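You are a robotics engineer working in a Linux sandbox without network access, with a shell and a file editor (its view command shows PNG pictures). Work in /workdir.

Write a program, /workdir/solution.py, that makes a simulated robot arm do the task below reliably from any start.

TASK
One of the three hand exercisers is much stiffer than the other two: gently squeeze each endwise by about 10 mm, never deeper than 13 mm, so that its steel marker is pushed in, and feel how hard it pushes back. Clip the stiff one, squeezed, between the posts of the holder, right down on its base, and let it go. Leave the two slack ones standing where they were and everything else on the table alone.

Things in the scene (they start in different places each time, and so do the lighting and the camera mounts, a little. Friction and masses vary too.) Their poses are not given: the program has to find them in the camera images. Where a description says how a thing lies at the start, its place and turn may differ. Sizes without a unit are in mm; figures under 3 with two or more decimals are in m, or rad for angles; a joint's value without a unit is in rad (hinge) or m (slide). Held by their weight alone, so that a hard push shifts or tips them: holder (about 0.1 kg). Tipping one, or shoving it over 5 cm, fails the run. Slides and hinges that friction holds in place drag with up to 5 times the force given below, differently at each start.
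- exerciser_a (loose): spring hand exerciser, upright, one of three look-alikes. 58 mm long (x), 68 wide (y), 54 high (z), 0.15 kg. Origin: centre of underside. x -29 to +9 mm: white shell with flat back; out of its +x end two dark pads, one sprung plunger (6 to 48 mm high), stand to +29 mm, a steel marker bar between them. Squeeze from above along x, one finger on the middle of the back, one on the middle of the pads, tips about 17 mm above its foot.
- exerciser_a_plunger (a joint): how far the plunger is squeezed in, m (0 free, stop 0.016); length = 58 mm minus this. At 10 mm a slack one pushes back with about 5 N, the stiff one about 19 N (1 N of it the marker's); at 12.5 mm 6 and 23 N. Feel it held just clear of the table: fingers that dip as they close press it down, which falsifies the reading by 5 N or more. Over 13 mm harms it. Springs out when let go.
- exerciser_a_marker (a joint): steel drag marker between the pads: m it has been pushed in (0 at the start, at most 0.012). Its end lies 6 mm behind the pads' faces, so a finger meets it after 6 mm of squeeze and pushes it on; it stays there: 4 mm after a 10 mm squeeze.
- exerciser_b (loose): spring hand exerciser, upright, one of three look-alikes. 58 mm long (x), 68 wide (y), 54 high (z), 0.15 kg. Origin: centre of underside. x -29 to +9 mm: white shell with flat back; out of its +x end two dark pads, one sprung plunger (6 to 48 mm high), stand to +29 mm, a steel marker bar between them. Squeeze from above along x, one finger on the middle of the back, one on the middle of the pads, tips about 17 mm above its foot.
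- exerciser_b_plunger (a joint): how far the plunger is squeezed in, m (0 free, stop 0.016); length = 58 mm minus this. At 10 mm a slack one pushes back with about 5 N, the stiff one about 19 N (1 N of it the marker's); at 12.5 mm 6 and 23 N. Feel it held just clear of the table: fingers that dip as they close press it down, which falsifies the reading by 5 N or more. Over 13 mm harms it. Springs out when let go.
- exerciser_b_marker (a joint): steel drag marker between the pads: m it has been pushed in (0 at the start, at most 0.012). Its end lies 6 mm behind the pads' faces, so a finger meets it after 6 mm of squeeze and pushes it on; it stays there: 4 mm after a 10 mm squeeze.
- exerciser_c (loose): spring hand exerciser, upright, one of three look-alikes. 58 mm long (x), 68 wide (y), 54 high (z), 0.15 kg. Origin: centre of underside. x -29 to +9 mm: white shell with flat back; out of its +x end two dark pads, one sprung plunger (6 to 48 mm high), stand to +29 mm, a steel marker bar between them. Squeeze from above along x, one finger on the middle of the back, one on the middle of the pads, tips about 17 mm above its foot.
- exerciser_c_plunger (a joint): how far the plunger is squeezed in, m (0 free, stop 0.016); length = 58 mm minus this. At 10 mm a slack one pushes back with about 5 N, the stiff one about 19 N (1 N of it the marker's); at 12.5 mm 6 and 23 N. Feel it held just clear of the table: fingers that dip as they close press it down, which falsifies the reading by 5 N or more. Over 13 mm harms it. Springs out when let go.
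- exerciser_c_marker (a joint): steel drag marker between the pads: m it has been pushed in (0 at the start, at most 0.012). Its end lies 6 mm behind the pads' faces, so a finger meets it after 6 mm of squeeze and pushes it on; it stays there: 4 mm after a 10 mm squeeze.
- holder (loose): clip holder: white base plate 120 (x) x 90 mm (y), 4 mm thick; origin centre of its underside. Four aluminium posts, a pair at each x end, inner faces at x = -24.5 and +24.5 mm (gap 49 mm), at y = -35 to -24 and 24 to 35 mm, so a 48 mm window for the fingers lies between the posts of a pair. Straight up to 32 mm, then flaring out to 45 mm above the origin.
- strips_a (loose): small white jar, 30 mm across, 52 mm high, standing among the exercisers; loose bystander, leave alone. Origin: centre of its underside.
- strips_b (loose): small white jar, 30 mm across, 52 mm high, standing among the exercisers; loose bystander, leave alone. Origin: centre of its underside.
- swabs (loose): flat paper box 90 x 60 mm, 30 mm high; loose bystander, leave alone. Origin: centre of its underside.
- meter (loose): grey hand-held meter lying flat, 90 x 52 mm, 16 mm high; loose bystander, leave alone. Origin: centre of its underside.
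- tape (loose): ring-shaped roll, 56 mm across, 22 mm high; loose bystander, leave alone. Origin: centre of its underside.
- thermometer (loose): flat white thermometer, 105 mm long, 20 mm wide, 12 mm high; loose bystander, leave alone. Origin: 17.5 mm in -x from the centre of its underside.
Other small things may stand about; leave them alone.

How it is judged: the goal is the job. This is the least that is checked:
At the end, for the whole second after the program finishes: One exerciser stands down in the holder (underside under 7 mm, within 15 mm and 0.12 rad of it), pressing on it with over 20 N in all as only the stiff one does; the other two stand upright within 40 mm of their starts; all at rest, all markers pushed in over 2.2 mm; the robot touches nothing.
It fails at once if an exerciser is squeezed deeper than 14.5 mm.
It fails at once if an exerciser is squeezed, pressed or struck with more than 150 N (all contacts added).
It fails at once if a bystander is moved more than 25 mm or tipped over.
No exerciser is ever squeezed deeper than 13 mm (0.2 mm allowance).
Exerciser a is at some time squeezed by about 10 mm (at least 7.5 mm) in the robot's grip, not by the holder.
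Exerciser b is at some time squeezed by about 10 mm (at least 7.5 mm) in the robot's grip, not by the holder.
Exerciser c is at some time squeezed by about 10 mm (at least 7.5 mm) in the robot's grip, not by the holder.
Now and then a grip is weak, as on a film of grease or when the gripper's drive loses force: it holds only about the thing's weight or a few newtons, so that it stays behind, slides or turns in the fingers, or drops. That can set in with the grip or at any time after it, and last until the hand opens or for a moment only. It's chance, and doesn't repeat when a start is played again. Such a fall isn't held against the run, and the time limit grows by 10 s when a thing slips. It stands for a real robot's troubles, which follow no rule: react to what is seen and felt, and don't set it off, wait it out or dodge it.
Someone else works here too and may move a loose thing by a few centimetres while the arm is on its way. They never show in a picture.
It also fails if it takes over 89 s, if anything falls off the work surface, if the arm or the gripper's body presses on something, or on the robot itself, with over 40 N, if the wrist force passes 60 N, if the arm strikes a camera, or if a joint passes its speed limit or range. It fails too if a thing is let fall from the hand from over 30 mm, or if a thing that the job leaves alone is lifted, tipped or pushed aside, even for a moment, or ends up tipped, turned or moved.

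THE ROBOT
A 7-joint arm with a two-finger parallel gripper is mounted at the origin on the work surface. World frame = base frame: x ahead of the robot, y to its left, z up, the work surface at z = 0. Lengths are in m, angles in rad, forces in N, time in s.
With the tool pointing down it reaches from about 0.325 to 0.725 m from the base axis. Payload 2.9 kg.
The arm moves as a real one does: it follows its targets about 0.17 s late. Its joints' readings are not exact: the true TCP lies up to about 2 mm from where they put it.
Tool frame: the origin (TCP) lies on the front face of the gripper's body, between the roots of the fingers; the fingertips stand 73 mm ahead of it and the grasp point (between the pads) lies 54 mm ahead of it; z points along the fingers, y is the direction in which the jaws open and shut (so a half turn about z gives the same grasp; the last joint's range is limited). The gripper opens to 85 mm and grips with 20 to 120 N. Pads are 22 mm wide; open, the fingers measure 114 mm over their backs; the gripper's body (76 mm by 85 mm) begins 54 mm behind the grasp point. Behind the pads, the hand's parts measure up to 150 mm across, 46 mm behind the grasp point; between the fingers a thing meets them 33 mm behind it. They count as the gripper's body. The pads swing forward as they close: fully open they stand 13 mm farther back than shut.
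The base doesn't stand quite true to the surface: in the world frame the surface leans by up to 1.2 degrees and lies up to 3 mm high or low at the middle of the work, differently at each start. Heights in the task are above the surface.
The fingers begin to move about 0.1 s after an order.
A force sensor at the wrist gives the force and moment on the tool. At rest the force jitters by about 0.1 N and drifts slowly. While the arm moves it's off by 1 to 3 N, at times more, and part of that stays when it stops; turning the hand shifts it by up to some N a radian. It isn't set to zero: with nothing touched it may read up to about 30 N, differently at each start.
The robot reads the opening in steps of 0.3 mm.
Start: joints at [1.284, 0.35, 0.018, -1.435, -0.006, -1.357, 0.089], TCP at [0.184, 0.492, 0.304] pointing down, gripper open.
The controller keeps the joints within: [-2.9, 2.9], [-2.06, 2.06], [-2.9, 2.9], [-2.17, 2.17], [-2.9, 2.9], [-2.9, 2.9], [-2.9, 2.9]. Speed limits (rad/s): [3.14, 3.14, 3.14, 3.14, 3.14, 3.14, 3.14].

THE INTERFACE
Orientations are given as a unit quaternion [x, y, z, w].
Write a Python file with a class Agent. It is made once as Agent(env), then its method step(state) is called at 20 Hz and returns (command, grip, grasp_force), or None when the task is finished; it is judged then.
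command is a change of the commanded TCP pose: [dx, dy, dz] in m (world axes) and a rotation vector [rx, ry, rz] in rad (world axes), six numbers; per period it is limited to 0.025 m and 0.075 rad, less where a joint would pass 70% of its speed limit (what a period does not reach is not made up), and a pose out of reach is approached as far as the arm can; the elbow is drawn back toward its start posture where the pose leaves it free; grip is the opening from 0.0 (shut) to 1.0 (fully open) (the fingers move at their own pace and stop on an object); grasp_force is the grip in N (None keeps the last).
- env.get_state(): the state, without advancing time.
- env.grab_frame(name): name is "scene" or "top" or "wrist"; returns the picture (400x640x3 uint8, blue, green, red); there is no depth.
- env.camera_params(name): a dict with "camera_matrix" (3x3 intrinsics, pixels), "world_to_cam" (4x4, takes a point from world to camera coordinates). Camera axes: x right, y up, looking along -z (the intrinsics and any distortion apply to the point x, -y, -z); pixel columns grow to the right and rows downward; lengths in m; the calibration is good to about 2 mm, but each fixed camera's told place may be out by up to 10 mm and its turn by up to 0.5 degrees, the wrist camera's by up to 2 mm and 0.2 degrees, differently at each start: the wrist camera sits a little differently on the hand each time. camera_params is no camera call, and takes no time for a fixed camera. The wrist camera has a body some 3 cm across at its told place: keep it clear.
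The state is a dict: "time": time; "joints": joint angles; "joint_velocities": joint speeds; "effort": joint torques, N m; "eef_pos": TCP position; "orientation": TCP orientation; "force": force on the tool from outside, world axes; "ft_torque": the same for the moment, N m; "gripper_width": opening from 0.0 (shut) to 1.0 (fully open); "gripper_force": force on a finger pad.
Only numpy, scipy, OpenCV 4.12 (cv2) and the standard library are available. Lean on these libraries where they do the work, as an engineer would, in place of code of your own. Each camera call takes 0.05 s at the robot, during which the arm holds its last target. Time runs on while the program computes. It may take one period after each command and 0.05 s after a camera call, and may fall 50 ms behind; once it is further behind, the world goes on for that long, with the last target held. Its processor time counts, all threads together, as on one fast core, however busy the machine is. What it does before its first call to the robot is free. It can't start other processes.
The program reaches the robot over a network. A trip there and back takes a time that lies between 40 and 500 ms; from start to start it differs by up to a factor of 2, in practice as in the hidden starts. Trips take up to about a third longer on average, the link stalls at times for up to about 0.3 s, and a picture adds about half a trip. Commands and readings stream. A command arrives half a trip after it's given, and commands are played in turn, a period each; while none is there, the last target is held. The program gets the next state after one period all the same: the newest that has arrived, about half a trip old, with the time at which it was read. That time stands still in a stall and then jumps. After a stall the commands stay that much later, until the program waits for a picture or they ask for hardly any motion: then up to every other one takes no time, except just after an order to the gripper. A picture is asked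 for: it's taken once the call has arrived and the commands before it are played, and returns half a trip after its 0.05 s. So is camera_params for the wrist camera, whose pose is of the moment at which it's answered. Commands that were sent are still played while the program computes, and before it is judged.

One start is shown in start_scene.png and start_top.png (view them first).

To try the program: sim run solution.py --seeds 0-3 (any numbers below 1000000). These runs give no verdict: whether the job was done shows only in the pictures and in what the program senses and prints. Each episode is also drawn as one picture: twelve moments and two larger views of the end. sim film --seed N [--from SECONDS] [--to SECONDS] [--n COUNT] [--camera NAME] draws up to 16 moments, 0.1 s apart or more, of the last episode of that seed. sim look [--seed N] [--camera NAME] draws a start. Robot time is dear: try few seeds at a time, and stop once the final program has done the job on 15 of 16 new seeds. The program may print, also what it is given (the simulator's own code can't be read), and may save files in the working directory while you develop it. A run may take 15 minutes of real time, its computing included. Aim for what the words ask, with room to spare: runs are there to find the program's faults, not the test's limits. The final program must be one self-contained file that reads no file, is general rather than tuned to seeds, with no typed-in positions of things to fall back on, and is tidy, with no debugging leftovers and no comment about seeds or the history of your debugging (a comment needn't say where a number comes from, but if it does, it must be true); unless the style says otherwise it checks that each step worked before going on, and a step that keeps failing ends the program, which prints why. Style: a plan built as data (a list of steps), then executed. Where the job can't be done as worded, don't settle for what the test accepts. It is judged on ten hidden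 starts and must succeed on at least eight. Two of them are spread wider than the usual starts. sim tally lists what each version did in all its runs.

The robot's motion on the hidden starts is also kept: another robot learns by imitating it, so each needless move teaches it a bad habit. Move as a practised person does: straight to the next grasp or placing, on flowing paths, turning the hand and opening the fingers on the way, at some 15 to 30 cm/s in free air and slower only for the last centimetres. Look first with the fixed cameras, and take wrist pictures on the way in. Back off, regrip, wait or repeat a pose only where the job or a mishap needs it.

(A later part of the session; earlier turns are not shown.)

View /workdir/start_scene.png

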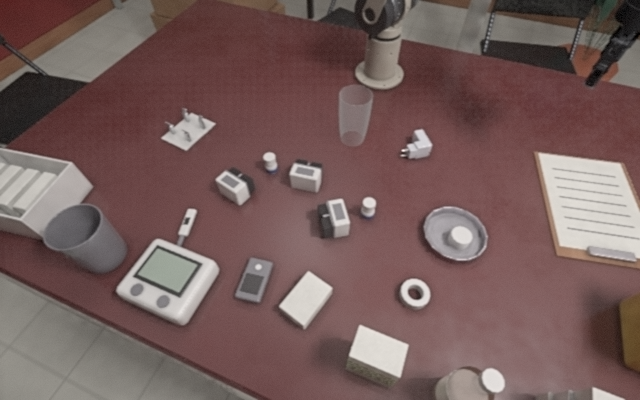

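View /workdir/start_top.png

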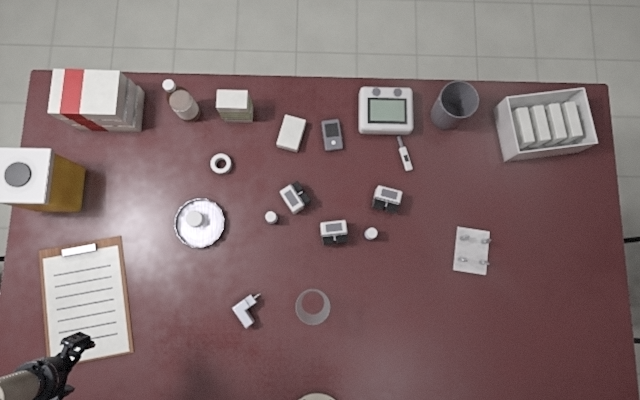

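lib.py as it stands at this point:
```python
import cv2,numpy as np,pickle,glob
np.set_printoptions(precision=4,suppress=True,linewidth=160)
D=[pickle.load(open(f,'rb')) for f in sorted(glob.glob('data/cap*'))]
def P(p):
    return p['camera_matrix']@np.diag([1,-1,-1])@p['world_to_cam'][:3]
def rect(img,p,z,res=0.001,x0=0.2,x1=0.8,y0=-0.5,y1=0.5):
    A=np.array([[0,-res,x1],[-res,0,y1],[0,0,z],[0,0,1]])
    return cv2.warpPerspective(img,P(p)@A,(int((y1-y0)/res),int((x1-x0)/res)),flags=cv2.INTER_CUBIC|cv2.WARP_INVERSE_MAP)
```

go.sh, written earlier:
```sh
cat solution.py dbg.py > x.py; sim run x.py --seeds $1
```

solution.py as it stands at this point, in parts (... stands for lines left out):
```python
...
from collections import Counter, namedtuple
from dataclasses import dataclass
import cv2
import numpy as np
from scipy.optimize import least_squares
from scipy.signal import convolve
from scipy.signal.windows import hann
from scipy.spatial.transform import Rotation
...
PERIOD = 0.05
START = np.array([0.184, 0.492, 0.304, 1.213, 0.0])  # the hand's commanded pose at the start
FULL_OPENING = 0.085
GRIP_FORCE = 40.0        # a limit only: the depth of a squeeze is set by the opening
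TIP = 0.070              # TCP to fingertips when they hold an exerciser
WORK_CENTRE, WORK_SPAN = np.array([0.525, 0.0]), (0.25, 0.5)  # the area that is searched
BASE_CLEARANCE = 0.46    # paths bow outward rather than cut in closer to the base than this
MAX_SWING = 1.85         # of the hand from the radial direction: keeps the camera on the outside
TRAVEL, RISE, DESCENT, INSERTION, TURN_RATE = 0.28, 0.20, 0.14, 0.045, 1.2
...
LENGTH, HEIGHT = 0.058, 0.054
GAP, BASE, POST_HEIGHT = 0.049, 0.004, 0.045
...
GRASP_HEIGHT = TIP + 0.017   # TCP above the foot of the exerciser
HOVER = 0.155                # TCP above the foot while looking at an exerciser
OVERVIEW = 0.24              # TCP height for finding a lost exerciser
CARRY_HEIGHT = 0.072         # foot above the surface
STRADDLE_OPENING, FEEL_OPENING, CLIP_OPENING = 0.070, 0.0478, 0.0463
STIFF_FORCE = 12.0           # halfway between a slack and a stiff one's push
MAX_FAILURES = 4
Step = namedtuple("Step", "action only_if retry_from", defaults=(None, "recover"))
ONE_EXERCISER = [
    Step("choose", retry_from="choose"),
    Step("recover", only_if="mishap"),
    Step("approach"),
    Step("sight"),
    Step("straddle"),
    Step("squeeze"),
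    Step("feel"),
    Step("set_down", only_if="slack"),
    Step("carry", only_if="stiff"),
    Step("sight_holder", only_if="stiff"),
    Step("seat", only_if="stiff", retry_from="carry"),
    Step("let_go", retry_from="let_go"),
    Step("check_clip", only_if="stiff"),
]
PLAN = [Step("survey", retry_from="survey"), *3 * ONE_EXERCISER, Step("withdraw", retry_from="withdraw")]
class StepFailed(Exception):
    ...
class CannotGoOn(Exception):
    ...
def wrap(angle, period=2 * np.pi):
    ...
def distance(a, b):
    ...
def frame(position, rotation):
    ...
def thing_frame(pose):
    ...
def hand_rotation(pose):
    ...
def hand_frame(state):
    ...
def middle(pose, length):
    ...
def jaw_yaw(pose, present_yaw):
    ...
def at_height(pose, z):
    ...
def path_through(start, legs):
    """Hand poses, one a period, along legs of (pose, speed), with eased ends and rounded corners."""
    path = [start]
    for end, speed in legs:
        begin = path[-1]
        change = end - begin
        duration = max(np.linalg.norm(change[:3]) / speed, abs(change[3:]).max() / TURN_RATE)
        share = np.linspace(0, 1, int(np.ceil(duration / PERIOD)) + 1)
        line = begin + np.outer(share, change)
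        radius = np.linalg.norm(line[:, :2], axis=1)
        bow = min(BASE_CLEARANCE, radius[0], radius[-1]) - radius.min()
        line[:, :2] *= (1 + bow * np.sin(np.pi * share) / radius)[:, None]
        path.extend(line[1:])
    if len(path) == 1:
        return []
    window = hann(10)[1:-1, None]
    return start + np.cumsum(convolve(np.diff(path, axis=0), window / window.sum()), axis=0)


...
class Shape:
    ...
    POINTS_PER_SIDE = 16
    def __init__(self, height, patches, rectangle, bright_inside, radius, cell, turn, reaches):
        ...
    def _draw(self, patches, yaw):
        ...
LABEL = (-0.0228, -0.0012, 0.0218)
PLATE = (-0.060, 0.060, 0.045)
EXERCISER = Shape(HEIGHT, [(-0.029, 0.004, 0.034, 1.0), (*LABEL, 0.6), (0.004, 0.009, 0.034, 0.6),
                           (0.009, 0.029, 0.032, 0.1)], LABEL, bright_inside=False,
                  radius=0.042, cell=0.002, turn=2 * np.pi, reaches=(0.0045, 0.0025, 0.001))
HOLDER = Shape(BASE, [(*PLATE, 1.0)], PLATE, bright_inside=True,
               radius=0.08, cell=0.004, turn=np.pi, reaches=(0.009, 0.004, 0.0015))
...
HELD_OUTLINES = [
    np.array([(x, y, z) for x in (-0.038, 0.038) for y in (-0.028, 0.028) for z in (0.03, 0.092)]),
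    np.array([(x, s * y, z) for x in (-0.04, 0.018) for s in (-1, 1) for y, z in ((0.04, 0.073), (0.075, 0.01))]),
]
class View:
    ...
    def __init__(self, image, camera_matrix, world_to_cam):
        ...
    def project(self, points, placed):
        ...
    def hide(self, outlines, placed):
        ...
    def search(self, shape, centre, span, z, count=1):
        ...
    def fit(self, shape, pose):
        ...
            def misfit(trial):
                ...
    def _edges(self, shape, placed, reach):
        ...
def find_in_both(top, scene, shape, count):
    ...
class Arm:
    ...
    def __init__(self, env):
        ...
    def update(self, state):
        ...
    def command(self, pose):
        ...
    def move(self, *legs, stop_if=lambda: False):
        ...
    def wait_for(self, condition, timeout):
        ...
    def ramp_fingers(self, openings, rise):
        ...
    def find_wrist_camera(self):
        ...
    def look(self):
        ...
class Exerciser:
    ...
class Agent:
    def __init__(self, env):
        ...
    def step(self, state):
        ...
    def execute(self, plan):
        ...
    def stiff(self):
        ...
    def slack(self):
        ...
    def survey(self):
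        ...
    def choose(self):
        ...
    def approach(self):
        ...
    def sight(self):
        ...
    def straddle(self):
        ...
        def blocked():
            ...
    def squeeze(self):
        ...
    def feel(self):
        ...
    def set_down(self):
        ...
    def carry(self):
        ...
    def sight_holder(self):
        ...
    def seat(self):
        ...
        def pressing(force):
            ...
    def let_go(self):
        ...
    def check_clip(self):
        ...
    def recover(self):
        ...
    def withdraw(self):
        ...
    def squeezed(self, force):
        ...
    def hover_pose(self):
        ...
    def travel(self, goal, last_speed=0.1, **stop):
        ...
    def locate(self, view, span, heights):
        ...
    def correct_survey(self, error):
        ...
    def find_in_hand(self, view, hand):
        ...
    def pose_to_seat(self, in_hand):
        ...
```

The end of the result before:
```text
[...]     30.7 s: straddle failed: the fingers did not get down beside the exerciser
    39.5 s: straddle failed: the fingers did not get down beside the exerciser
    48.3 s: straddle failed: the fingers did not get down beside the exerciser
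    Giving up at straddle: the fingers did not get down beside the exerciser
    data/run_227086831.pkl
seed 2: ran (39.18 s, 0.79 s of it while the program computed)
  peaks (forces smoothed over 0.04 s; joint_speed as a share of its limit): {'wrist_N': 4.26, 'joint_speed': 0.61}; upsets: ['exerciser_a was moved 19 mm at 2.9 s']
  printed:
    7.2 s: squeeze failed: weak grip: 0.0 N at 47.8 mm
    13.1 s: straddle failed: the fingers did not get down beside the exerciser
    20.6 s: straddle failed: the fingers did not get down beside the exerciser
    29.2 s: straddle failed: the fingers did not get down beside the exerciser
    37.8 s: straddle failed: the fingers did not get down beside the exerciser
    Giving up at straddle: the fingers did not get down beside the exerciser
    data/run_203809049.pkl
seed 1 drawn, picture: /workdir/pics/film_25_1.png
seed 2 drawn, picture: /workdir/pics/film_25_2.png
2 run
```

```bash
cd /workdir; cat > show.py <<'E'
from lib import *
import sys
from scipy.spatial.transform import Rotation as R
G=pickle.load(open(sys.argv[1],'rb'));a,b,k=map(float,sys.argv[2:5])
np.set_printoptions(precision=1)
for i,(t,s,p,g) in enumerate(G['log']):
  if a<=s['time']<=b and i%k==0: print(t,round(s['time'],2),p[:3]*1000,'yaw%.2f'%p[3],(s['eef_pos']-p[:3])*1000,(R.from_quat(s['orientation'])*R.from_euler('xyz',[np.pi,p[4],p[3]]).inv()).as_rotvec()*1000,'g%.1f w%.1f F%.1f'%(g*1000,s['gripper_width']*85,s['gripper_force']),s['force'].round(1))
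E
python3 show.py data/run_227086831.pkl 0 6 2
```

```text
approach 0.0 [184.2 491.8 303.9] yaw1.21 [-5.7  0.2 -3. ] [-3.3  7.6  5.3] g70.0 w85.0 F0.0 [ 1.  -6.5 -2.9]
approach 1.03 [187.7 488.2 302.6] yaw1.21 [-9.3  3.8 -1.6] [-3.1  7.6  7.3] g70.0 w85.0 F0.0 [ 0.7 -6.3 -2.8]
approach 1.13 [198.1 477.4 298.6] yaw1.21 [-19.8  14.7   2.4] [-3.1  7.7 12.4] g70.0 w85.0 F0.0 [ 0.7 -6.3 -2.9]
approach 1.23 [214.3 460.7 292.4] yaw1.20 [-35.9  31.3   8.7] [-2.8  7.7 21. ] g70.0 w76.1 F0.0 [ 0.4 -6.1 -3.1]
approach 1.33 [232.  442.3 285.8] yaw1.19 [-49.4  47.3  16. ] [ 0.7  5.1 28.7] g70.0 w70.1 F0.0 [ 0.6 -5.7 -2. ]
approach 1.43 [249.9 423.3 279.2] yaw1.18 [-56.3  56.8  19.8] [ 0.5  1.2 31.2] g70.0 w70.1 F0.0 [ 1.5 -4.8 -3.7]
approach 1.53 [268.  403.7 272.6] yaw1.17 [-58.3  61.5  21.4] [-0.9 -2.2 30.9] g70.0 w70.1 F0.0 [ 0.4 -5.6 -2.6]
approach 1.63 [286.2 383.3 266.1] yaw1.17 [-59.5  64.7  22. ] [-1.  -2.3 30.7] g70.0 w70.1 F0.0 [ 0.  -5.5 -3.5]
approach 1.73 [304.2 362.1 259.4] yaw1.16 [-59.8  67.4  22.2] [-1.2 -2.3 31.2] g70.0 w70.1 F0.0 [ 0.5 -5.8 -3.3]
approach 1.83 [322.  340.1 252.8] yaw1.15 [-59.6  70.1  22.3] [-1.3 -2.3 31.9] g70.0 w70.1 F0.0 [ 0.7 -5.9 -1.6]
approach 1.93 [339.4 317.2 246.2] yaw1.14 [-58.8  72.8  22.3] [-1.3 -2.2 32.7] g70.0 w70.1 F0.0 [ 1.7 -5.7 -3.2]
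approach 2.03 [356.2 293.7 239.6] yaw1.13 [-57.6  75.4  22.4] [-1.3 -2.1 33.6] g70.0 w70.1 F0.0 [ 0.6 -5.7 -3. ]
approach 2.13 [372.4 269.5 233. ] yaw1.12 [-55.9  77.9  22.4] [-1.3 -2.  34.7] g70.0 w70.1 F0.0 [-0.4 -5.  -3.2]
approach 2.23 [387.8 244.8 226.4] yaw1.12 [-53.8  80.   22.7] [-0.8 -2.1 35.8] g70.0 w70.1 F0.0 [ 2.2 -5.9 -3.5]
approach 2.33 [402.3 219.8 219.8] yaw1.11 [-51.4  81.7  23.9] [ 1.2 -3.7 36.9] g70.0 w70.1 F0.0 [ 0.8 -6.4 -2.7]
approach 2.43 [415.9 194.7 213.2] yaw1.10 [-48.6  82.9  25.5] [ 3.7 -6.2 37.1] g70.0 w70.1 F0.0 [ 0.2 -7.3 -2.8]
approach 2.53 [428.7 169.6 206.7] yaw1.09 [-45.8  83.6  25.9] [ 4.  -6.8 37.1] g70.0 w70.1 F0.0 [ 0.2 -5.5 -2.7]
approach 2.63 [440.7 144.6 200.1] yaw1.08 [-43.   83.8  25.9] [ 3.7 -7.  37.3] g70.0 w70.1 F0.0 [ 0.8 -6.2 -2.4]
approach 2.73 [452.  119.9 193.5] yaw1.07 [-40.4  83.4  25.9] [ 3.3 -7.  37.3] g70.0 w70.1 F0.0 [ 0.3 -6.9 -2.3]
approach 2.83 [462.8  95.7 186.9] yaw1.07 [-38.   82.7  25.9] [ 2.9 -7.2 37.3] g70.0 w70.1 F0.0 [ 0.7 -6.5 -2.5]
approach 2.93 [472.5  72.1 180.2] yaw1.06 [-35.5  81.2  25.8] [ 2.4 -7.2 37.2] g70.0 w70.1 F0.0 [ 0.1 -6.4 -2. ]
approach 3.03 [474.8  52.9 173.2] yaw1.05 [-27.4  75.2  25.3] [ 1.1 -4.5 35.3] g70.0 w70.1 F0.0 [ 1.1 -6.8 -3. ]
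approach 3.13 [471.6  43.2 165.6] yaw1.05 [-15.5  59.9  24.9] [-0.7  1.3 29.8] g70.0 w70.1 F0.0 [-0.3 -6.6 -2.6]
approach 3.23 [475.1  41.7 158.9] yaw1.05 [-10.   37.7  24.8] [-0.8  1.6 21.3] g70.0 w70.1 F0.0 [ 1.2 -6.2 -3.9]
approach 3.33 [483.2  42.4 155.6] yaw1.05 [-11.2  14.2  22.8] [ 0.2 -5.   6.3] g70.0 w70.1 F0.0 [-0.  -6.4 -3.5]
approach 3.43 [485.7  42.7 155. ] yaw1.05 [-13.2   0.5  17. ] [-0.9 -4.6 -2.1] g70.0 w70.1 F0.0 [ 0.8 -8.1 -2.4]
sight 3.53 [485.7  42.7 155. ] yaw1.05 [-10.9  -2.9   9. ] [-0.8 -2.3 -3.3] g70.0 w70.1 F0.0 [-0.2 -6.6 -3. ]
sight 3.63 [485.7  42.7 155. ] yaw1.05 [-8.4 -2.8  1.9] [-1.2  6.1 -2.6] g70.0 w70.1 F0.0 [ 0.4 -6.8 -4.2]
sight 3.73 [485.7  42.7 155. ] yaw1.05 [-4.1 -1.2  0. ] [ 1.   4.  -0.6] g70.0 w70.1 F0.0 [ 0.7 -6.4 -3.4]
straddle 3.83 [485.2  42.6 154.9] yaw1.05 [-1.7  0.2 -0.4] [ 3.2  2.8 -1.6] g70.0 w70.1 F0.0 [ 0.2 -6.2 -3.5]
straddle 4.17 [480.2  41.1 153.9] yaw1.05 [5.  2.9 0.2] [ 0.3  1.7 -0.4] g70.0 w70.1 F0.0 [ 0.1 -6.5 -3.1]
straddle 4.27 [474.9  37.6 150.6] yaw1.06 [10.3  6.7  3.5] [-0.1  1.7 -9.1] g70.0 w70.1 F0.0 [ 0.3 -6.6 -3. ]
straddle 4.37 [475.5  33.9 144. ] yaw1.07 [10.3 11.  10. ] [ -0.3  -0.4 -18.8] g70.0 w70.1 F0.0 [ 0.6 -6.5 -2.6]
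straddle 4.47 [473.   31.7 133.4] yaw1.08 [10.  11.5 19.6] [  0.2  -3.7 -22.7] g70.0 w70.1 F0.0 [ 0.3 -6.4 -2.9]
straddle 4.57 [465.9  30.9 120. ] yaw1.08 [11.9  8.2 30.1] [ -0.5   1.1 -17.8] g70.0 w70.1 F0.0 [-0.9 -6.6 -1.9]
straddle 4.67 [469.7  31.1 106.2] yaw1.08 [ 6.8  4.1 39.5] [  0.6  -2.9 -10.1] g70.0 w70.1 F0.0 [ 0.8 -6.9 -2.7]
straddle 4.77 [482.4  32.   95. ] yaw1.08 [-8.7  0.2 42.5] [ 1.  -6.7 -4.8] g70.0 w70.1 F0.0 [ 0.9 -6.8 -2.4]
straddle 4.87 [491.1  32.6  89.5] yaw1.08 [-21.5  -2.1  35.9] [-0.5 -5.1 -1.2] g70.0 w70.1 F0.0 [ 0.  -6.7 -2.7]
recover 4.97 [492.4  32.6  89. ] yaw1.08 [-19.7  -2.6  23.7] [-4.2 -6.2 -5.9] g70.0 w70.1 F12.5 [-4.9 -6.2 18.7]
recover 5.07 [489.8  32.5  92.8] yaw1.08 [-4.8 -9.  13.1] [-12.3 -21.1  -4.2] g70.0 w70.1 F12.1 [  4.  -14.2  22.5]
recover 5.17 [482.4  32.  104.3] yaw1.08 [ 13.  -13.4  -3.6] [-14.  -27.9 -24.5] g70.0 w70.1 F7.9 [  7.2 -16.3  14.1]
recover 5.27 [472.4  31.3 121.8] yaw1.08 [ 25.9 -13.9 -23.6] [-14.8 -27.6 -26.5] g70.0 w70.1 F8.5 [  7.9 -15.1  14.2]
recover 5.37 [464.6  30.8 140.7] yaw1.08 [ 33.3 -13.3 -42.2] [-14.7 -27.7 -26.2] g70.0 w70.1 F7.7 [  8.5 -13.7  12. ]
recover 5.47 [461.   30.6 159.6] yaw1.08 [ 29.1  -9.6 -55.3] [ -9.1 -18.6 -10.2] g70.0 w70.1 F3.6 [ 4.1 -8.3  4. ]
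recover 5.57 [462.2  30.6 178.5] yaw1.08 [ 13.8  -1.1 -63.6] [  1.5   1.7 -14.8] g70.0 w70.1 F0.0 [ 0.4 -5.  -3.6]
recover 5.67 [468.2  31.  197.5] yaw1.08 [  0.9   0.8 -65.2] [ 2.4  1.  -8.8] g70.0 w70.1 F0.0 [ 0.5 -7.4 -3.4]
recover 5.77 [477.7  31.7 216.1] yaw1.08 [-14.8  -1.1 -66.6] [ 1.4  4.3 -9.8] g70.0 w70.1 F0.0 [ 0.3 -6.5 -3.6]
recover 5.87 [487.   32.3 231.2] yaw1.08 [-25.8  -1.9 -64.1] [  0.9   8.2 -10. ] g70.0 w70.1 F0.0 [ 0.2 -6.8 -3.1]
recover 5.97 [492.   32.6 238.6] yaw1.08 [-26.5  -2.2 -52.6] [  0.1   7.7 -10.3] g70.0 w70.1 F0.0 [-1.  -6.8 -3.4]
```

```bash
cd /workdir; sed -i 's/bow = min(BASE_CLEARANCE, radius\[0\], radius\[-1\]) - radius.min()/bow = max(0.0, min(BASE_CLEARANCE, radius[0], radius[-1]) - radius.min())/' solution.py
python3 -c "
from solution import *
np.set_printoptions(precision=4,suppress=True)
a=np.array([.6,.1,.155,0,0]);p=path_through(a,[(at_height(a,.087),.14)]);print(np.ptp(p,axis=0),p[-1],len(p))
a=np.array([.42,.2,.172,0,0]);p=path_through(a,[(np.array([.41,-.37,.172,1,0]),.28)]);print(np.linalg.norm(p[:,:2],axis=1).min(),p[-1],abs(np.diff(p,axis=0)).max(0))
"; sh go.sh 1-2
```

```text
[0.     0.     0.0678 0.     0.    ] [0.6   0.1   0.087 0.    0.   ] 17
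0.4518956987916451 [ 0.41  -0.37   0.172  1.     0.   ] [0.0029 0.0153 0.     0.0244 0.    ]
seed 1: ran (23.02 s, 0.79 s of it while the program computed)
  peaks (forces smoothed over 0.04 s; joint_speed as a share of its limit): {'wrist_N': 26.86, 'joint_speed': 0.3}
  printed:
    6.2 s: pushes back with 6.2 N, squeezed 10.2 mm
    12.0 s: pushes back with 18.6 N, squeezed 9.9 mm
    inhand [-1.5 -1.4 88.9] side 1.0 tilt 0.008 corr [ -3.1   0.2 -61.9   4.9] sides [0.5 1.  0.7 0. ]
    seat dz -0.8 w 46.7 F 20.3
    19.3 s: check_clip failed: no upright exerciser is seen there
    20.5 s: recover failed: no upright exerciser is seen there
    20.8 s: recover failed: no upright exerciser is seen there
    21.2 s: recover failed: no upright exerciser is seen there
    21.5 s: recover failed: no upright exerciser is seen there
    Giving up at recover: no upright exerciser is seen there
    data/run_303067710.pkl
seed 2: stopped at 4.52 s: the force at the wrist passed 60 N (4.52 s, 0.33 s of it while the program computed)
  peaks (forces smoothed over 0.04 s; joint_speed as a share of its limit): {'wrist_N': 60.17, 'joint_speed': 0.2}; upsets: ['exerciser_a was moved 19 mm at 2.4 s']
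  printed:
    4.3 s: straddle failed: the fingers did not get down beside the exerciser
seed 1 drawn, picture: /workdir/pics/film_27_1.png
seed 2 drawn, picture: /workdir/pics/film_27_2.png
2 run
```

View /workdir/pics/film_27_2.png

```bash
cd /workdir; cat > pv.py <<'E'
from lib import *
from solution import *
import sys
G=pickle.load(open(sys.argv[1],'rb'))
ks=[int(k) for k in sys.argv[2].split(',')] if len(sys.argv)>2 else range(len(G['pics']))
I=[]
for k in ks:
    im,a=G['pics'][k]; v=View(im,*a); im=im.copy()
    for kk,t,p0,p1,s in G['ev']:
        if kk==k:
            print(k,t,p0,p1,s.round(1))
            for u in v.project((HOLDER if t=='H' else EXERCISER).points,thing_frame(p1)): cv2.circle(im,tuple(np.round(u).astype(int).tolist()),1,(0,255,0) if s.mean()>.6 else (255,0,0),-1)
    cv2.putText(im,str(k),(5,25),0,1,(0,255,255),2); I.append(im)
while len(I)%3: I.append(I[0]*0)
cv2.imwrite('m.png',np.vstack([np.hstack(I[i:i+3]) for i in range(0,len(I),3)]))
E
python3 pv.py data/run_303067710.pkl 2,3,4,5,6,7; python3 show.py data/run_303067710.pkl 15.5 19.5 2;  python3 show.py data/run_203809049.pkl 2 5 2
```

View /workdir/m.png

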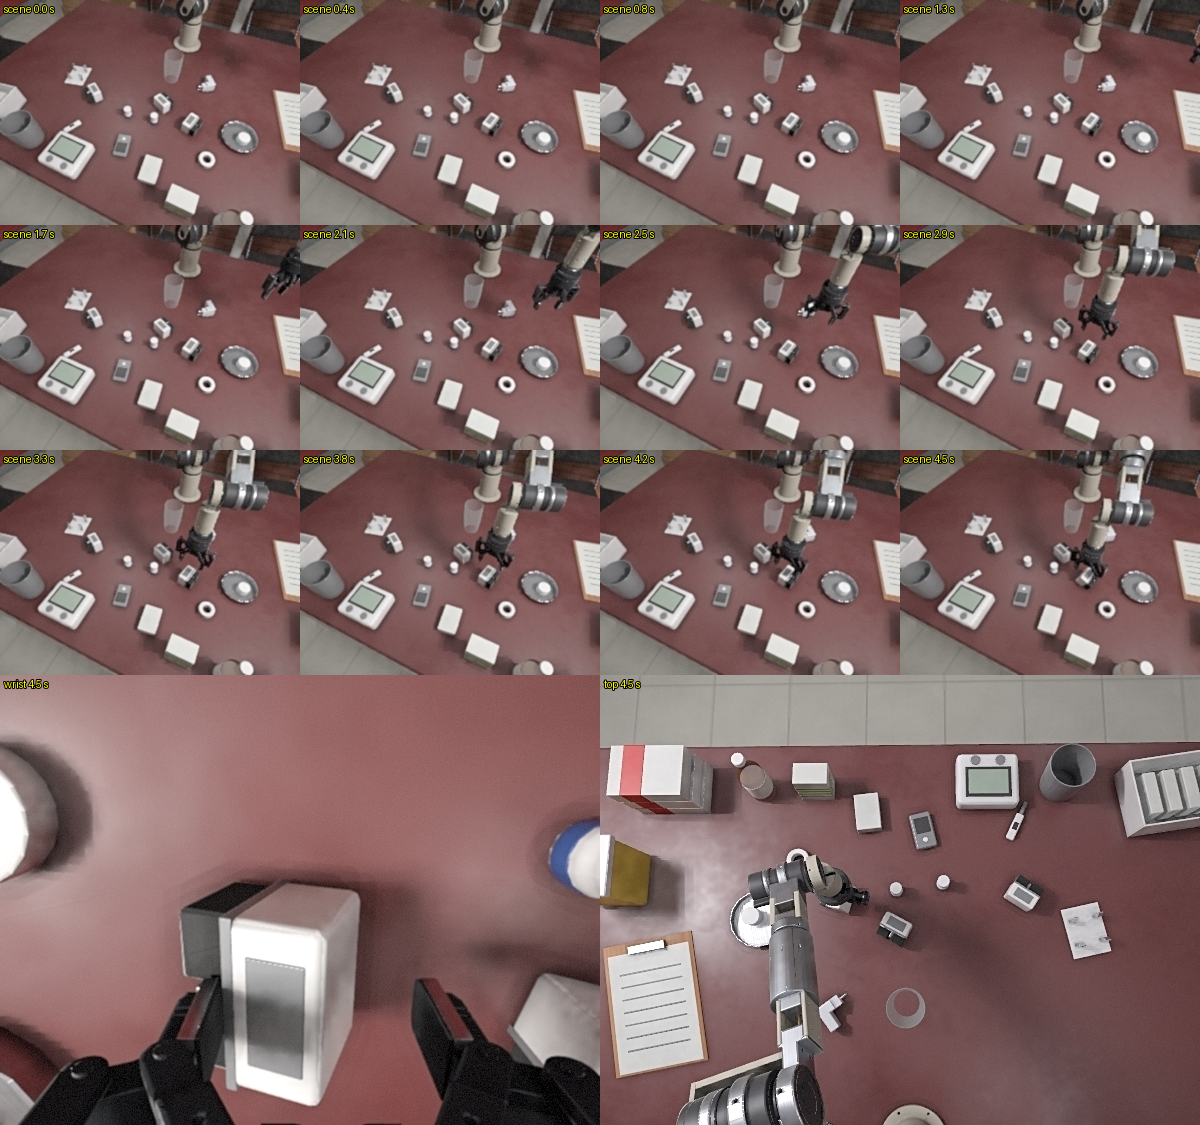

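```text
2 E [ 0.4917  0.0327  0.     -0.5236] [ 0.4918  0.0316  0.0005 -0.492 ] [1. 1. 1. 1.]
3 E [ 0.6558  0.0722  0.     -0.6981] [ 0.6553  0.0716 -0.0015 -0.739 ] [1. 1. 1. 1.]
4 E [ 0.4155 -0.3816  0.0724 -3.3187  0.    ] [ 0.4172 -0.3805  0.0705 -3.3175 -0.0082] [1. 1. 1. 1.]
4 H [ 0.4165 -0.3818  0.     -0.1745] [ 0.4191 -0.3804  0.0043 -0.1696] [0.5 1.  0.7 0. ]
5 E [ 0.4571 -0.4084  0.0083 -0.1745] [ 0.4633 -0.4011 -0.0158 -0.3113] [0.2 0.4 0.3 0.5]
5 E [ 0.4431 -0.4104  0.0443 -0.    ] [ 0.4372 -0.4156  0.0569 -0.1467] [0.8 0.4 0.2 0.9]
5 E [ 0.4591 -0.3304  0.0443 -0.    ] [ 0.4591 -0.3304  0.0443 -0.    ] [0. 0. 0. 0.]
6 E [ 0.4471 -0.3604  0.      1.2217] [ 0.444  -0.363   0.0085  1.384 ] [0.1 0.3 0.7 0.9]
6 E [ 0.4631 -0.4024  0.     -0.1745] [ 0.466  -0.3989 -0.011  -0.0882] [0.9 0.6 0.4 0.2]
6 E [ 0.3691 -0.2504  0.     -2.9671] [ 0.3691 -0.2434 -0.0062 -3.0547] [0.7 0.6 0.4 0.3]
6 E [ 0.4611 -0.4064  0.02   -0.1745] [ 0.4636 -0.4036  0.0141 -0.0939] [0.8 0.6 0.3 0.5]
6 E [ 0.3691 -0.2504  0.02   -2.9671] [ 0.3705 -0.2586  0.0304 -2.9414] [0.5 0.6 0.5 0.5]
6 E [ 0.5491 -0.3104  0.02    2.2689] [ 0.5566 -0.3059  0.0129  2.1646] [0.5 0.4 0.6 0.5]
6 E [ 0.4531 -0.4084  0.04   -0.1745] [ 0.4528 -0.4076  0.0313 -0.3126] [0.4 0.5 0.2 0.4]
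6 E [ 0.5371 -0.3264  0.04    2.2689] [ 0.5358 -0.3253  0.0416  2.1461] [0.4 0.5 0.6 0.6]
6 E [ 0.3711 -0.2564  0.04   -2.9671] [ 0.3721 -0.254   0.038  -3.02  ] [0.3 0.6 0.5 0.6]
7 E [ 0.4471 -0.3604  0.      1.2217] [ 0.4442 -0.361   0.0042  1.3861] [0.3 0.4 0.7 1. ]
7 E [ 0.4631 -0.4024  0.     -0.1745] [ 0.4657 -0.3992 -0.0091 -0.1015] [0.9 0.6 0.4 0.5]
7 E [ 0.3691 -0.2504  0.     -2.9671] [ 0.3691 -0.2588  0.0064 -2.8648] [0.4 0.5 0.8 0.5]
7 E [ 0.4611 -0.4064  0.02   -0.1745] [ 0.4611 -0.4076  0.0344 -0.1223] [0.9 0.6 0.4 0.4]
7 E [ 0.3691 -0.2504  0.02   -2.9671] [ 0.369  -0.2454  0.0105 -2.8285] [0.5 0.5 0.2 0.6]
7 E [ 0.5491 -0.3104  0.02    2.2689] [ 0.5431 -0.3155  0.0288  2.302 ] [0.6 0.5 0.4 0.6]
7 E [ 0.5391 -0.3244  0.04    2.2689] [ 0.5312 -0.3338  0.0533  2.169 ] [0.6 0.4 0.4 0.5]
7 E [ 0.3711 -0.2564  0.04   -2.9671] [ 0.3722 -0.2609  0.0437 -2.9313] [0.8 0.6 0.2 0.6]
seat 15.62 [ 420.  -381.8  157.7] yaw-1.74 [ 0.5 -0.1 -1.5] [ 2.4  4.1 -1.5] g46.3 w46.7 F20.7 [-3.9 -1.3 -5. ]
seat 15.72 [ 418.9 -381.7  154.3] yaw-1.74 [ 1.5 -0.1  2.5] [ 1.8  3.3 -2.8] g46.3 w46.7 F20.7 [-4.  -1.2 -4.6]
seat 15.82 [ 417.8 -381.6  149.4] yaw-1.74 [ 2.6 -0.3  7.9] [ 1.   2.  -4.2] g46.3 w46.7 F20.7 [-4.  -0.9 -4.6]
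seat 15.93 [ 417.4 -381.6  144.8] yaw-1.74 [ 2.6 -0.3 12.1] [ 0.4  0.9 -4.1] g46.3 w46.7 F20.7 [-4.  -0.9 -4.4]
seat 16.02 [ 417.4 -381.6  140.4] yaw-1.74 [ 1.7 -0.3 14. ] [ 0.1  0.3 -2.8] g46.3 w46.7 F20.7 [-4.2 -1.1 -4.1]
seat 16.12 [ 417.4 -381.6  136.1] yaw-1.74 [ 0.6 -0.4 14.3] [ 0.2  0.2 -1.8] g46.3 w46.7 F20.7 [-4.  -1.5 -4.7]
seat 16.23 [ 417.4 -381.6  131.8] yaw-1.74 [ 0.2 -0.3 14.8] [-0.3 -0.7 -0.7] g46.3 w46.7 F20.7 [-4.2 -1.  -4.4]
seat 16.32 [ 417.4 -381.6  127.5] yaw-1.74 [ 0.1 -0.4 15.7] [-1.1 -2.2 -0.5] g46.3 w46.7 F20.7 [-3.7 -0.8 -4.3]
seat 16.43 [ 417.4 -381.6  123. ] yaw-1.74 [ 0.3 -0.5 17.1] [-2.3 -4.2 -0.1] g46.3 w46.7 F20.7 [-3.7 -1.4 -4.3]
seat 16.52 [ 417.4 -381.6  118. ] yaw-1.74 [ 0.4 -0.7 18.4] [-3.  -5.1 -0.2] g46.3 w46.7 F20.7 [-4.  -1.2 -4.5]
seat 16.62 [ 417.4 -381.6  112.6] yaw-1.74 [ 0.2 -0.5 18.4] [-2.  -3.6 -0.1] g46.3 w46.7 F20.7 [-3.9 -1.  -4.2]
seat 16.73 [ 417.4 -381.6  107.4] yaw-1.74 [ 0.1 -0.4 18.2] [-1.3 -2.1 -0. ] g46.3 w46.7 F20.7 [-4.  -0.8 -4.4]
seat 16.82 [ 417.4 -381.6  103.1] yaw-1.74 [-0.  -0.4 17. ] [-0.7 -1.2 -0. ] g46.3 w46.7 F20.7 [-4.  -0.9 -4.8]
seat 16.93 [ 417.4 -381.6   99.8] yaw-1.74 [-0.1 -0.3 14.7] [-0.3 -0.6 -0. ] g46.3 w46.7 F20.7 [-3.5 -1.1 -4.2]
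seat 17.02 [ 417.4 -381.6   97.3] yaw-1.74 [-0.1 -0.3 11.9] [ 0.  -0.1 -0. ] g46.3 w46.7 F20.7 [-3.8 -1.2 -4.2]
seat 17.12 [ 417.4 -381.6   95.4] yaw-1.74 [-0.2 -0.3  9.3] [ 0.1  0.1 -0.2] g46.3 w46.7 F20.7 [-4.  -0.8 -4.5]
seat 17.23 [ 417.4 -381.6   94.2] yaw-1.74 [-0.2 -0.2  6.8] [ 0.1  0.1 -0. ] g46.3 w46.7 F20.7 [-3.9 -0.8 -4.9]
seat 17.32 [ 417.4 -381.6   93.4] yaw-1.74 [-0.1 -0.3  4.9] [-0.  0.  0.] g46.3 w46.7 F20.7 [-3.9 -1.3 -4.9]
seat 17.43 [ 417.4 -381.6   92.6] yaw-1.74 [-0.1 -0.3  3.9] [0.1 0.3 0.2] g46.3 w46.7 F20.4 [-4.3 -0.3  0.2]
let_go 17.52 [ 417.4 -381.6   92.6] yaw-1.74 [ 0.1 -0.3  3.6] [-0.7  1.3  1.2] g47.8 w46.7 F19.7 [-5.5  1.8 12.3]
let_go 17.62 [ 417.4 -381.6   92.6] yaw-1.74 [ 0.5 -0.3  3.2] [-2.   2.2  2.7] g49.3 w46.7 F18.1 [-6.5  2.5 16.6]
let_go 17.73 [ 417.4 -381.6   92.6] yaw-1.74 [ 0.9 -0.3  2.9] [-4.5  5.6  6.7] g70.0 w47.0 F16.5 [-7.   4.3 23.7]
let_go 17.82 [ 417.4 -381.6   92.6] yaw-1.74 [ 1.  -0.4  2.4] [-6.6  7.8 11. ] g70.0 w48.4 F12.3 [-7.6  3.3 20.1]
let_go 17.93 [ 417.4 -381.6   92.6] yaw-1.74 [ 1.1  0.3 -1.5] [-1.2  0.2  7.1] g70.0 w50.0 F0.4 [-4.4 -1.4 -4.4]
check_clip 18.02 [ 417.4 -381.6   93.9] yaw-1.74 [-0.5 -0.8 -3.5] [0.3 1.5 2.3] g70.0 w59.5 F0.0 [-4.3 -1.2 -3.4]
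check_clip 18.12 [ 417.4 -381.6  100.8] yaw-1.74 [ -0.7  -0.1 -11.2] [2.6 3.6 1.6] g70.0 w69.8 F0.0 [-3.7 -1.1 -2.9]
check_clip 18.23 [ 417.4 -381.6  114.9] yaw-1.74 [ -0.8  -0.  -25.3] [2.8 4.1 0.9] g70.0 w70.1 F0.0 [-3.9 -1.4 -2.9]
check_clip 18.32 [ 417.4 -381.6  132.4] yaw-1.74 [ -0.2  -0.5 -40.4] [0.2 0.9 0.6] g70.0 w70.1 F0.0 [-3.5 -1.3 -3.2]
check_clip 18.43 [ 417.4 -381.6  148.8] yaw-1.74 [ -1.    0.3 -51. ] [1.2 1.9 0.3] g70.0 w70.1 F0.0 [-3.9 -1.  -3.3]
check_clip 18.52 [ 417.4 -381.6  159.5] yaw-1.74 [ -2.9   1.8 -50.4] [ 6.1  7.3 -0.2] g70.0 w70.1 F0.0 [-5.2 -0.  -2.8]
check_clip 18.62 [ 417.4 -381.6  163.1] yaw-1.74 [ -1.8   1.  -37.4] [3.4 4.2 0.2] g70.0 w70.1 F0.0 [-4.  -1.6 -3.1]
check_clip 18.73 [ 417.4 -381.6  163.3] yaw-1.74 [ -1.6   0.8 -21.9] [2.7 3.2 0.2] g70.0 w70.1 F0.0 [-3.6 -2.  -2.4]
check_clip 18.82 [ 417.4 -381.6  163.3] yaw-1.74 [-1.   0.4 -9.8] [1.3 1.5 0.2] g70.0 w70.1 F0.0 [-3.7 -1.2 -2.2]
check_clip 18.93 [ 417.4 -381.6  163.3] yaw-1.74 [-0.7  0.1 -3.6] [0.7 0.8 0.1] g70.0 w70.1 F0.0 [-3.8 -1.2 -2.4]
recover 19.02 [ 417.4 -381.6  163.5] yaw-1.74 [-0.6  0.1 -1.8] [1. 1. 0.] g70.0 w70.1 F0.0 [-3.9 -1.3 -2.8]
recover 19.36 [ 417.5 -381.5  167.4] yaw-1.74 [-0.2 -0.3 -4.4] [ 0.2  0.2 -0. ] g70.0 w70.1 F0.0 [-3.7 -1.3 -3.1]
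recover 19.46 [ 417.8 -381.4  179. ] yaw-1.74 [ -0.4  -0.5 -15.9] [ 0.1 -0.1  0. ] g70.0 w70.1 F0.0 [-3.5 -1.4 -3.1]
approach 2.08 [316.6 335.  247.2] yaw0.62 [-51.6  56.6  20.1] [ -4.1   0.5 232. ] g70.0 w70.1 F0.0 [-0.2 -2.7 -9.1]
approach 2.18 [334.6 317.8 239.8] yaw0.54 [-52.2  54.2  20.3] [ -3.3   0.6 230.7] g70.0 w70.1 F0.0 [ 0.  -1.3 -9.1]
approach 2.28 [353.3 301.1 232.5] yaw0.46 [-53.6  52.   21.8] [ -0.3  -0.9 230.3] g70.0 w70.1 F0.0 [ 0.5 -3.2 -9.3]
approach 2.38 [372.7 285.  225.2] yaw0.38 [-55.3  50.3  23.6] [  2.7  -3.1 230.2] g70.0 w70.1 F0.0 [-1.9 -3.4 -8.9]
approach 2.48 [392.8 269.2 217.8] yaw0.31 [-57.4  49.   23.9] [  3.4  -3.5 230.2] g70.0 w70.1 F0.0 [-1.1 -3.3 -8.8]
approach 2.58 [413.7 253.7 210.5] yaw0.23 [-59.9  47.6  23.6] [  2.7  -2.8 230.3] g70.0 w70.1 F0.0 [-1.1 -2.7 -8.5]
approach 2.68 [435.4 238.3 203.2] yaw0.15 [-64.   45.3  21.5] [ -1.1   2.9 229.8] g70.0 w70.1 F0.0 [-2.1 -3.6 -9.6]
approach 2.78 [457.7 222.8 195.8] yaw0.08 [-66.7  44.9  21.3] [ -1.6   4.2 229.8] g70.0 w70.1 F0.0 [ -1.3  -2.5 -10.4]
approach 2.88 [480.6 207.2 188.5] yaw-0.00 [-68.8  45.3  21.4] [ -1.4   4.4 229.8] g70.0 w70.1 F0.0 [-2.3 -2.5 -9.3]
approach 2.98 [502.  191.1 181.2] yaw-0.08 [-68.5  46.4  21.5] [ -1.1   4.4 228.7] g70.0 w70.1 F0.0 [-1.2 -3.3 -8.9]
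approach 3.08 [500.8 171.8 173.6] yaw-0.14 [-45.   50.4  21.8] [ -1.    4.5 213.1] g70.0 w70.1 F0.0 [-1.2 -2.9 -9.1]
approach 3.18 [485.5 157.6 165.7] yaw-0.17 [-7.1 49.2 22.4] [ -0.6   2.8 166.6] g70.0 w70.1 F0.0 [-0.1 -3.4 -8.5]
approach 3.28 [496.9 159.5 158.9] yaw-0.17 [-3.8 28.  21.5] [-0.1  2.5 97. ] g70.0 w70.1 F0.0 [ -1.7  -3.5 -11.4]
approach 3.38 [525.  168.5 155.6] yaw-0.17 [-30.   -1.7  17.8] [-2.8 -2.  37.3] g70.0 w70.1 F0.0 [-1.1 -5.8 -8.3]
approach 3.48 [533.7 171.3 155. ] yaw-0.17 [-42.4 -11.5  11. ] [-3.1  4.4 12.2] g70.0 w70.1 F0.0 [-4.  -4.4 -8.5]
sight 3.58 [533.7 171.3 155. ] yaw-0.17 [-30.2  -7.4   5.2] [-0.2  1.4  5. ] g70.0 w70.1 F0.0 [-1.4 -3.6 -9. ]
sight 3.68 [533.7 171.3 155. ] yaw-0.17 [-13.2  -2.    1.9] [ 4.5 -3.8 -0. ] g70.0 w70.1 F0.0 [-0.8 -3.7 -8.7]
sight 3.78 [533.7 171.3 155. ] yaw-0.17 [-5.3 -1.4  0.7] [ 3.3 -2.3 -2.9] g70.0 w70.1 F0.0 [-1.8 -2.7 -8.7]
sight 3.88 [533.7 171.3 155. ] yaw-0.17 [-1.9 -1.8  0.3] [ 2.2 -1.4 -4. ] g70.0 w70.1 F0.0 [-1.7 -3.  -8.6]
straddle 4.16 [525.3 168.2 154.6] yaw-0.18 [ 7.7  3.7 -0.4] [0.1 0.8 3.6] g70.0 w70.1 F0.0 [-2.  -3.3 -8.7]
straddle 4.26 [499.3 157.5 152.4] yaw-0.19 [33.5 16.   1.5] [ 0.   1.2 20.9] g70.0 w70.1 F0.0 [-1.5 -2.5 -8.7]
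straddle 4.36 [487.8 149.2 147.4] yaw-0.22 [43.6 22.8  6.1] [-1.4  1.9 45.5] g70.0 w70.1 F0.0 [-0.6 -2.7 -9. ]
straddle 4.46 [489.1 145.9 138.6] yaw-0.24 [29.4 19.9 13.2] [-0.3  4.  58.6] g70.0 w70.1 F0.0 [-1.4 -2.3 -8.7]
straddle 4.56 [471.7 139.7 126.3] yaw-0.25 [29.2 18.3 23.6] [-1.7  7.5 51.6] g70.0 w70.1 F0.0 [-3.8 -4.1 -8. ]
straddle 4.66 [462.1 136.7 112.4] yaw-0.25 [31.1 15.2 32. ] [-2.5  6.  32.9] g70.0 w70.1 F0.0 [-1.6 -3.3 -8. ]
straddle 4.76 [492.2 145.6  99.4] yaw-0.25 [-6.3  0.6 35.6] [-3.2  1.4 17.8] g70.0 w70.1 F0.0 [-0.7 -2.7 -8.5]
straddle 4.86 [528.5 156.4  90.9] yaw-0.25 [-56.1 -16.5  32.6] [-5.7  6.7  9.1] g70.0 w70.1 F0.0 [-3.9 -4.3 -9.4]
straddle 4.96 [543.3 160.7  88.1] yaw-0.25 [-67.5 -20.   25.3] [-4.4  3.7  5.9] g70.0 w70.1 F0.0 [-5.2 -4.2 -8.8]
```

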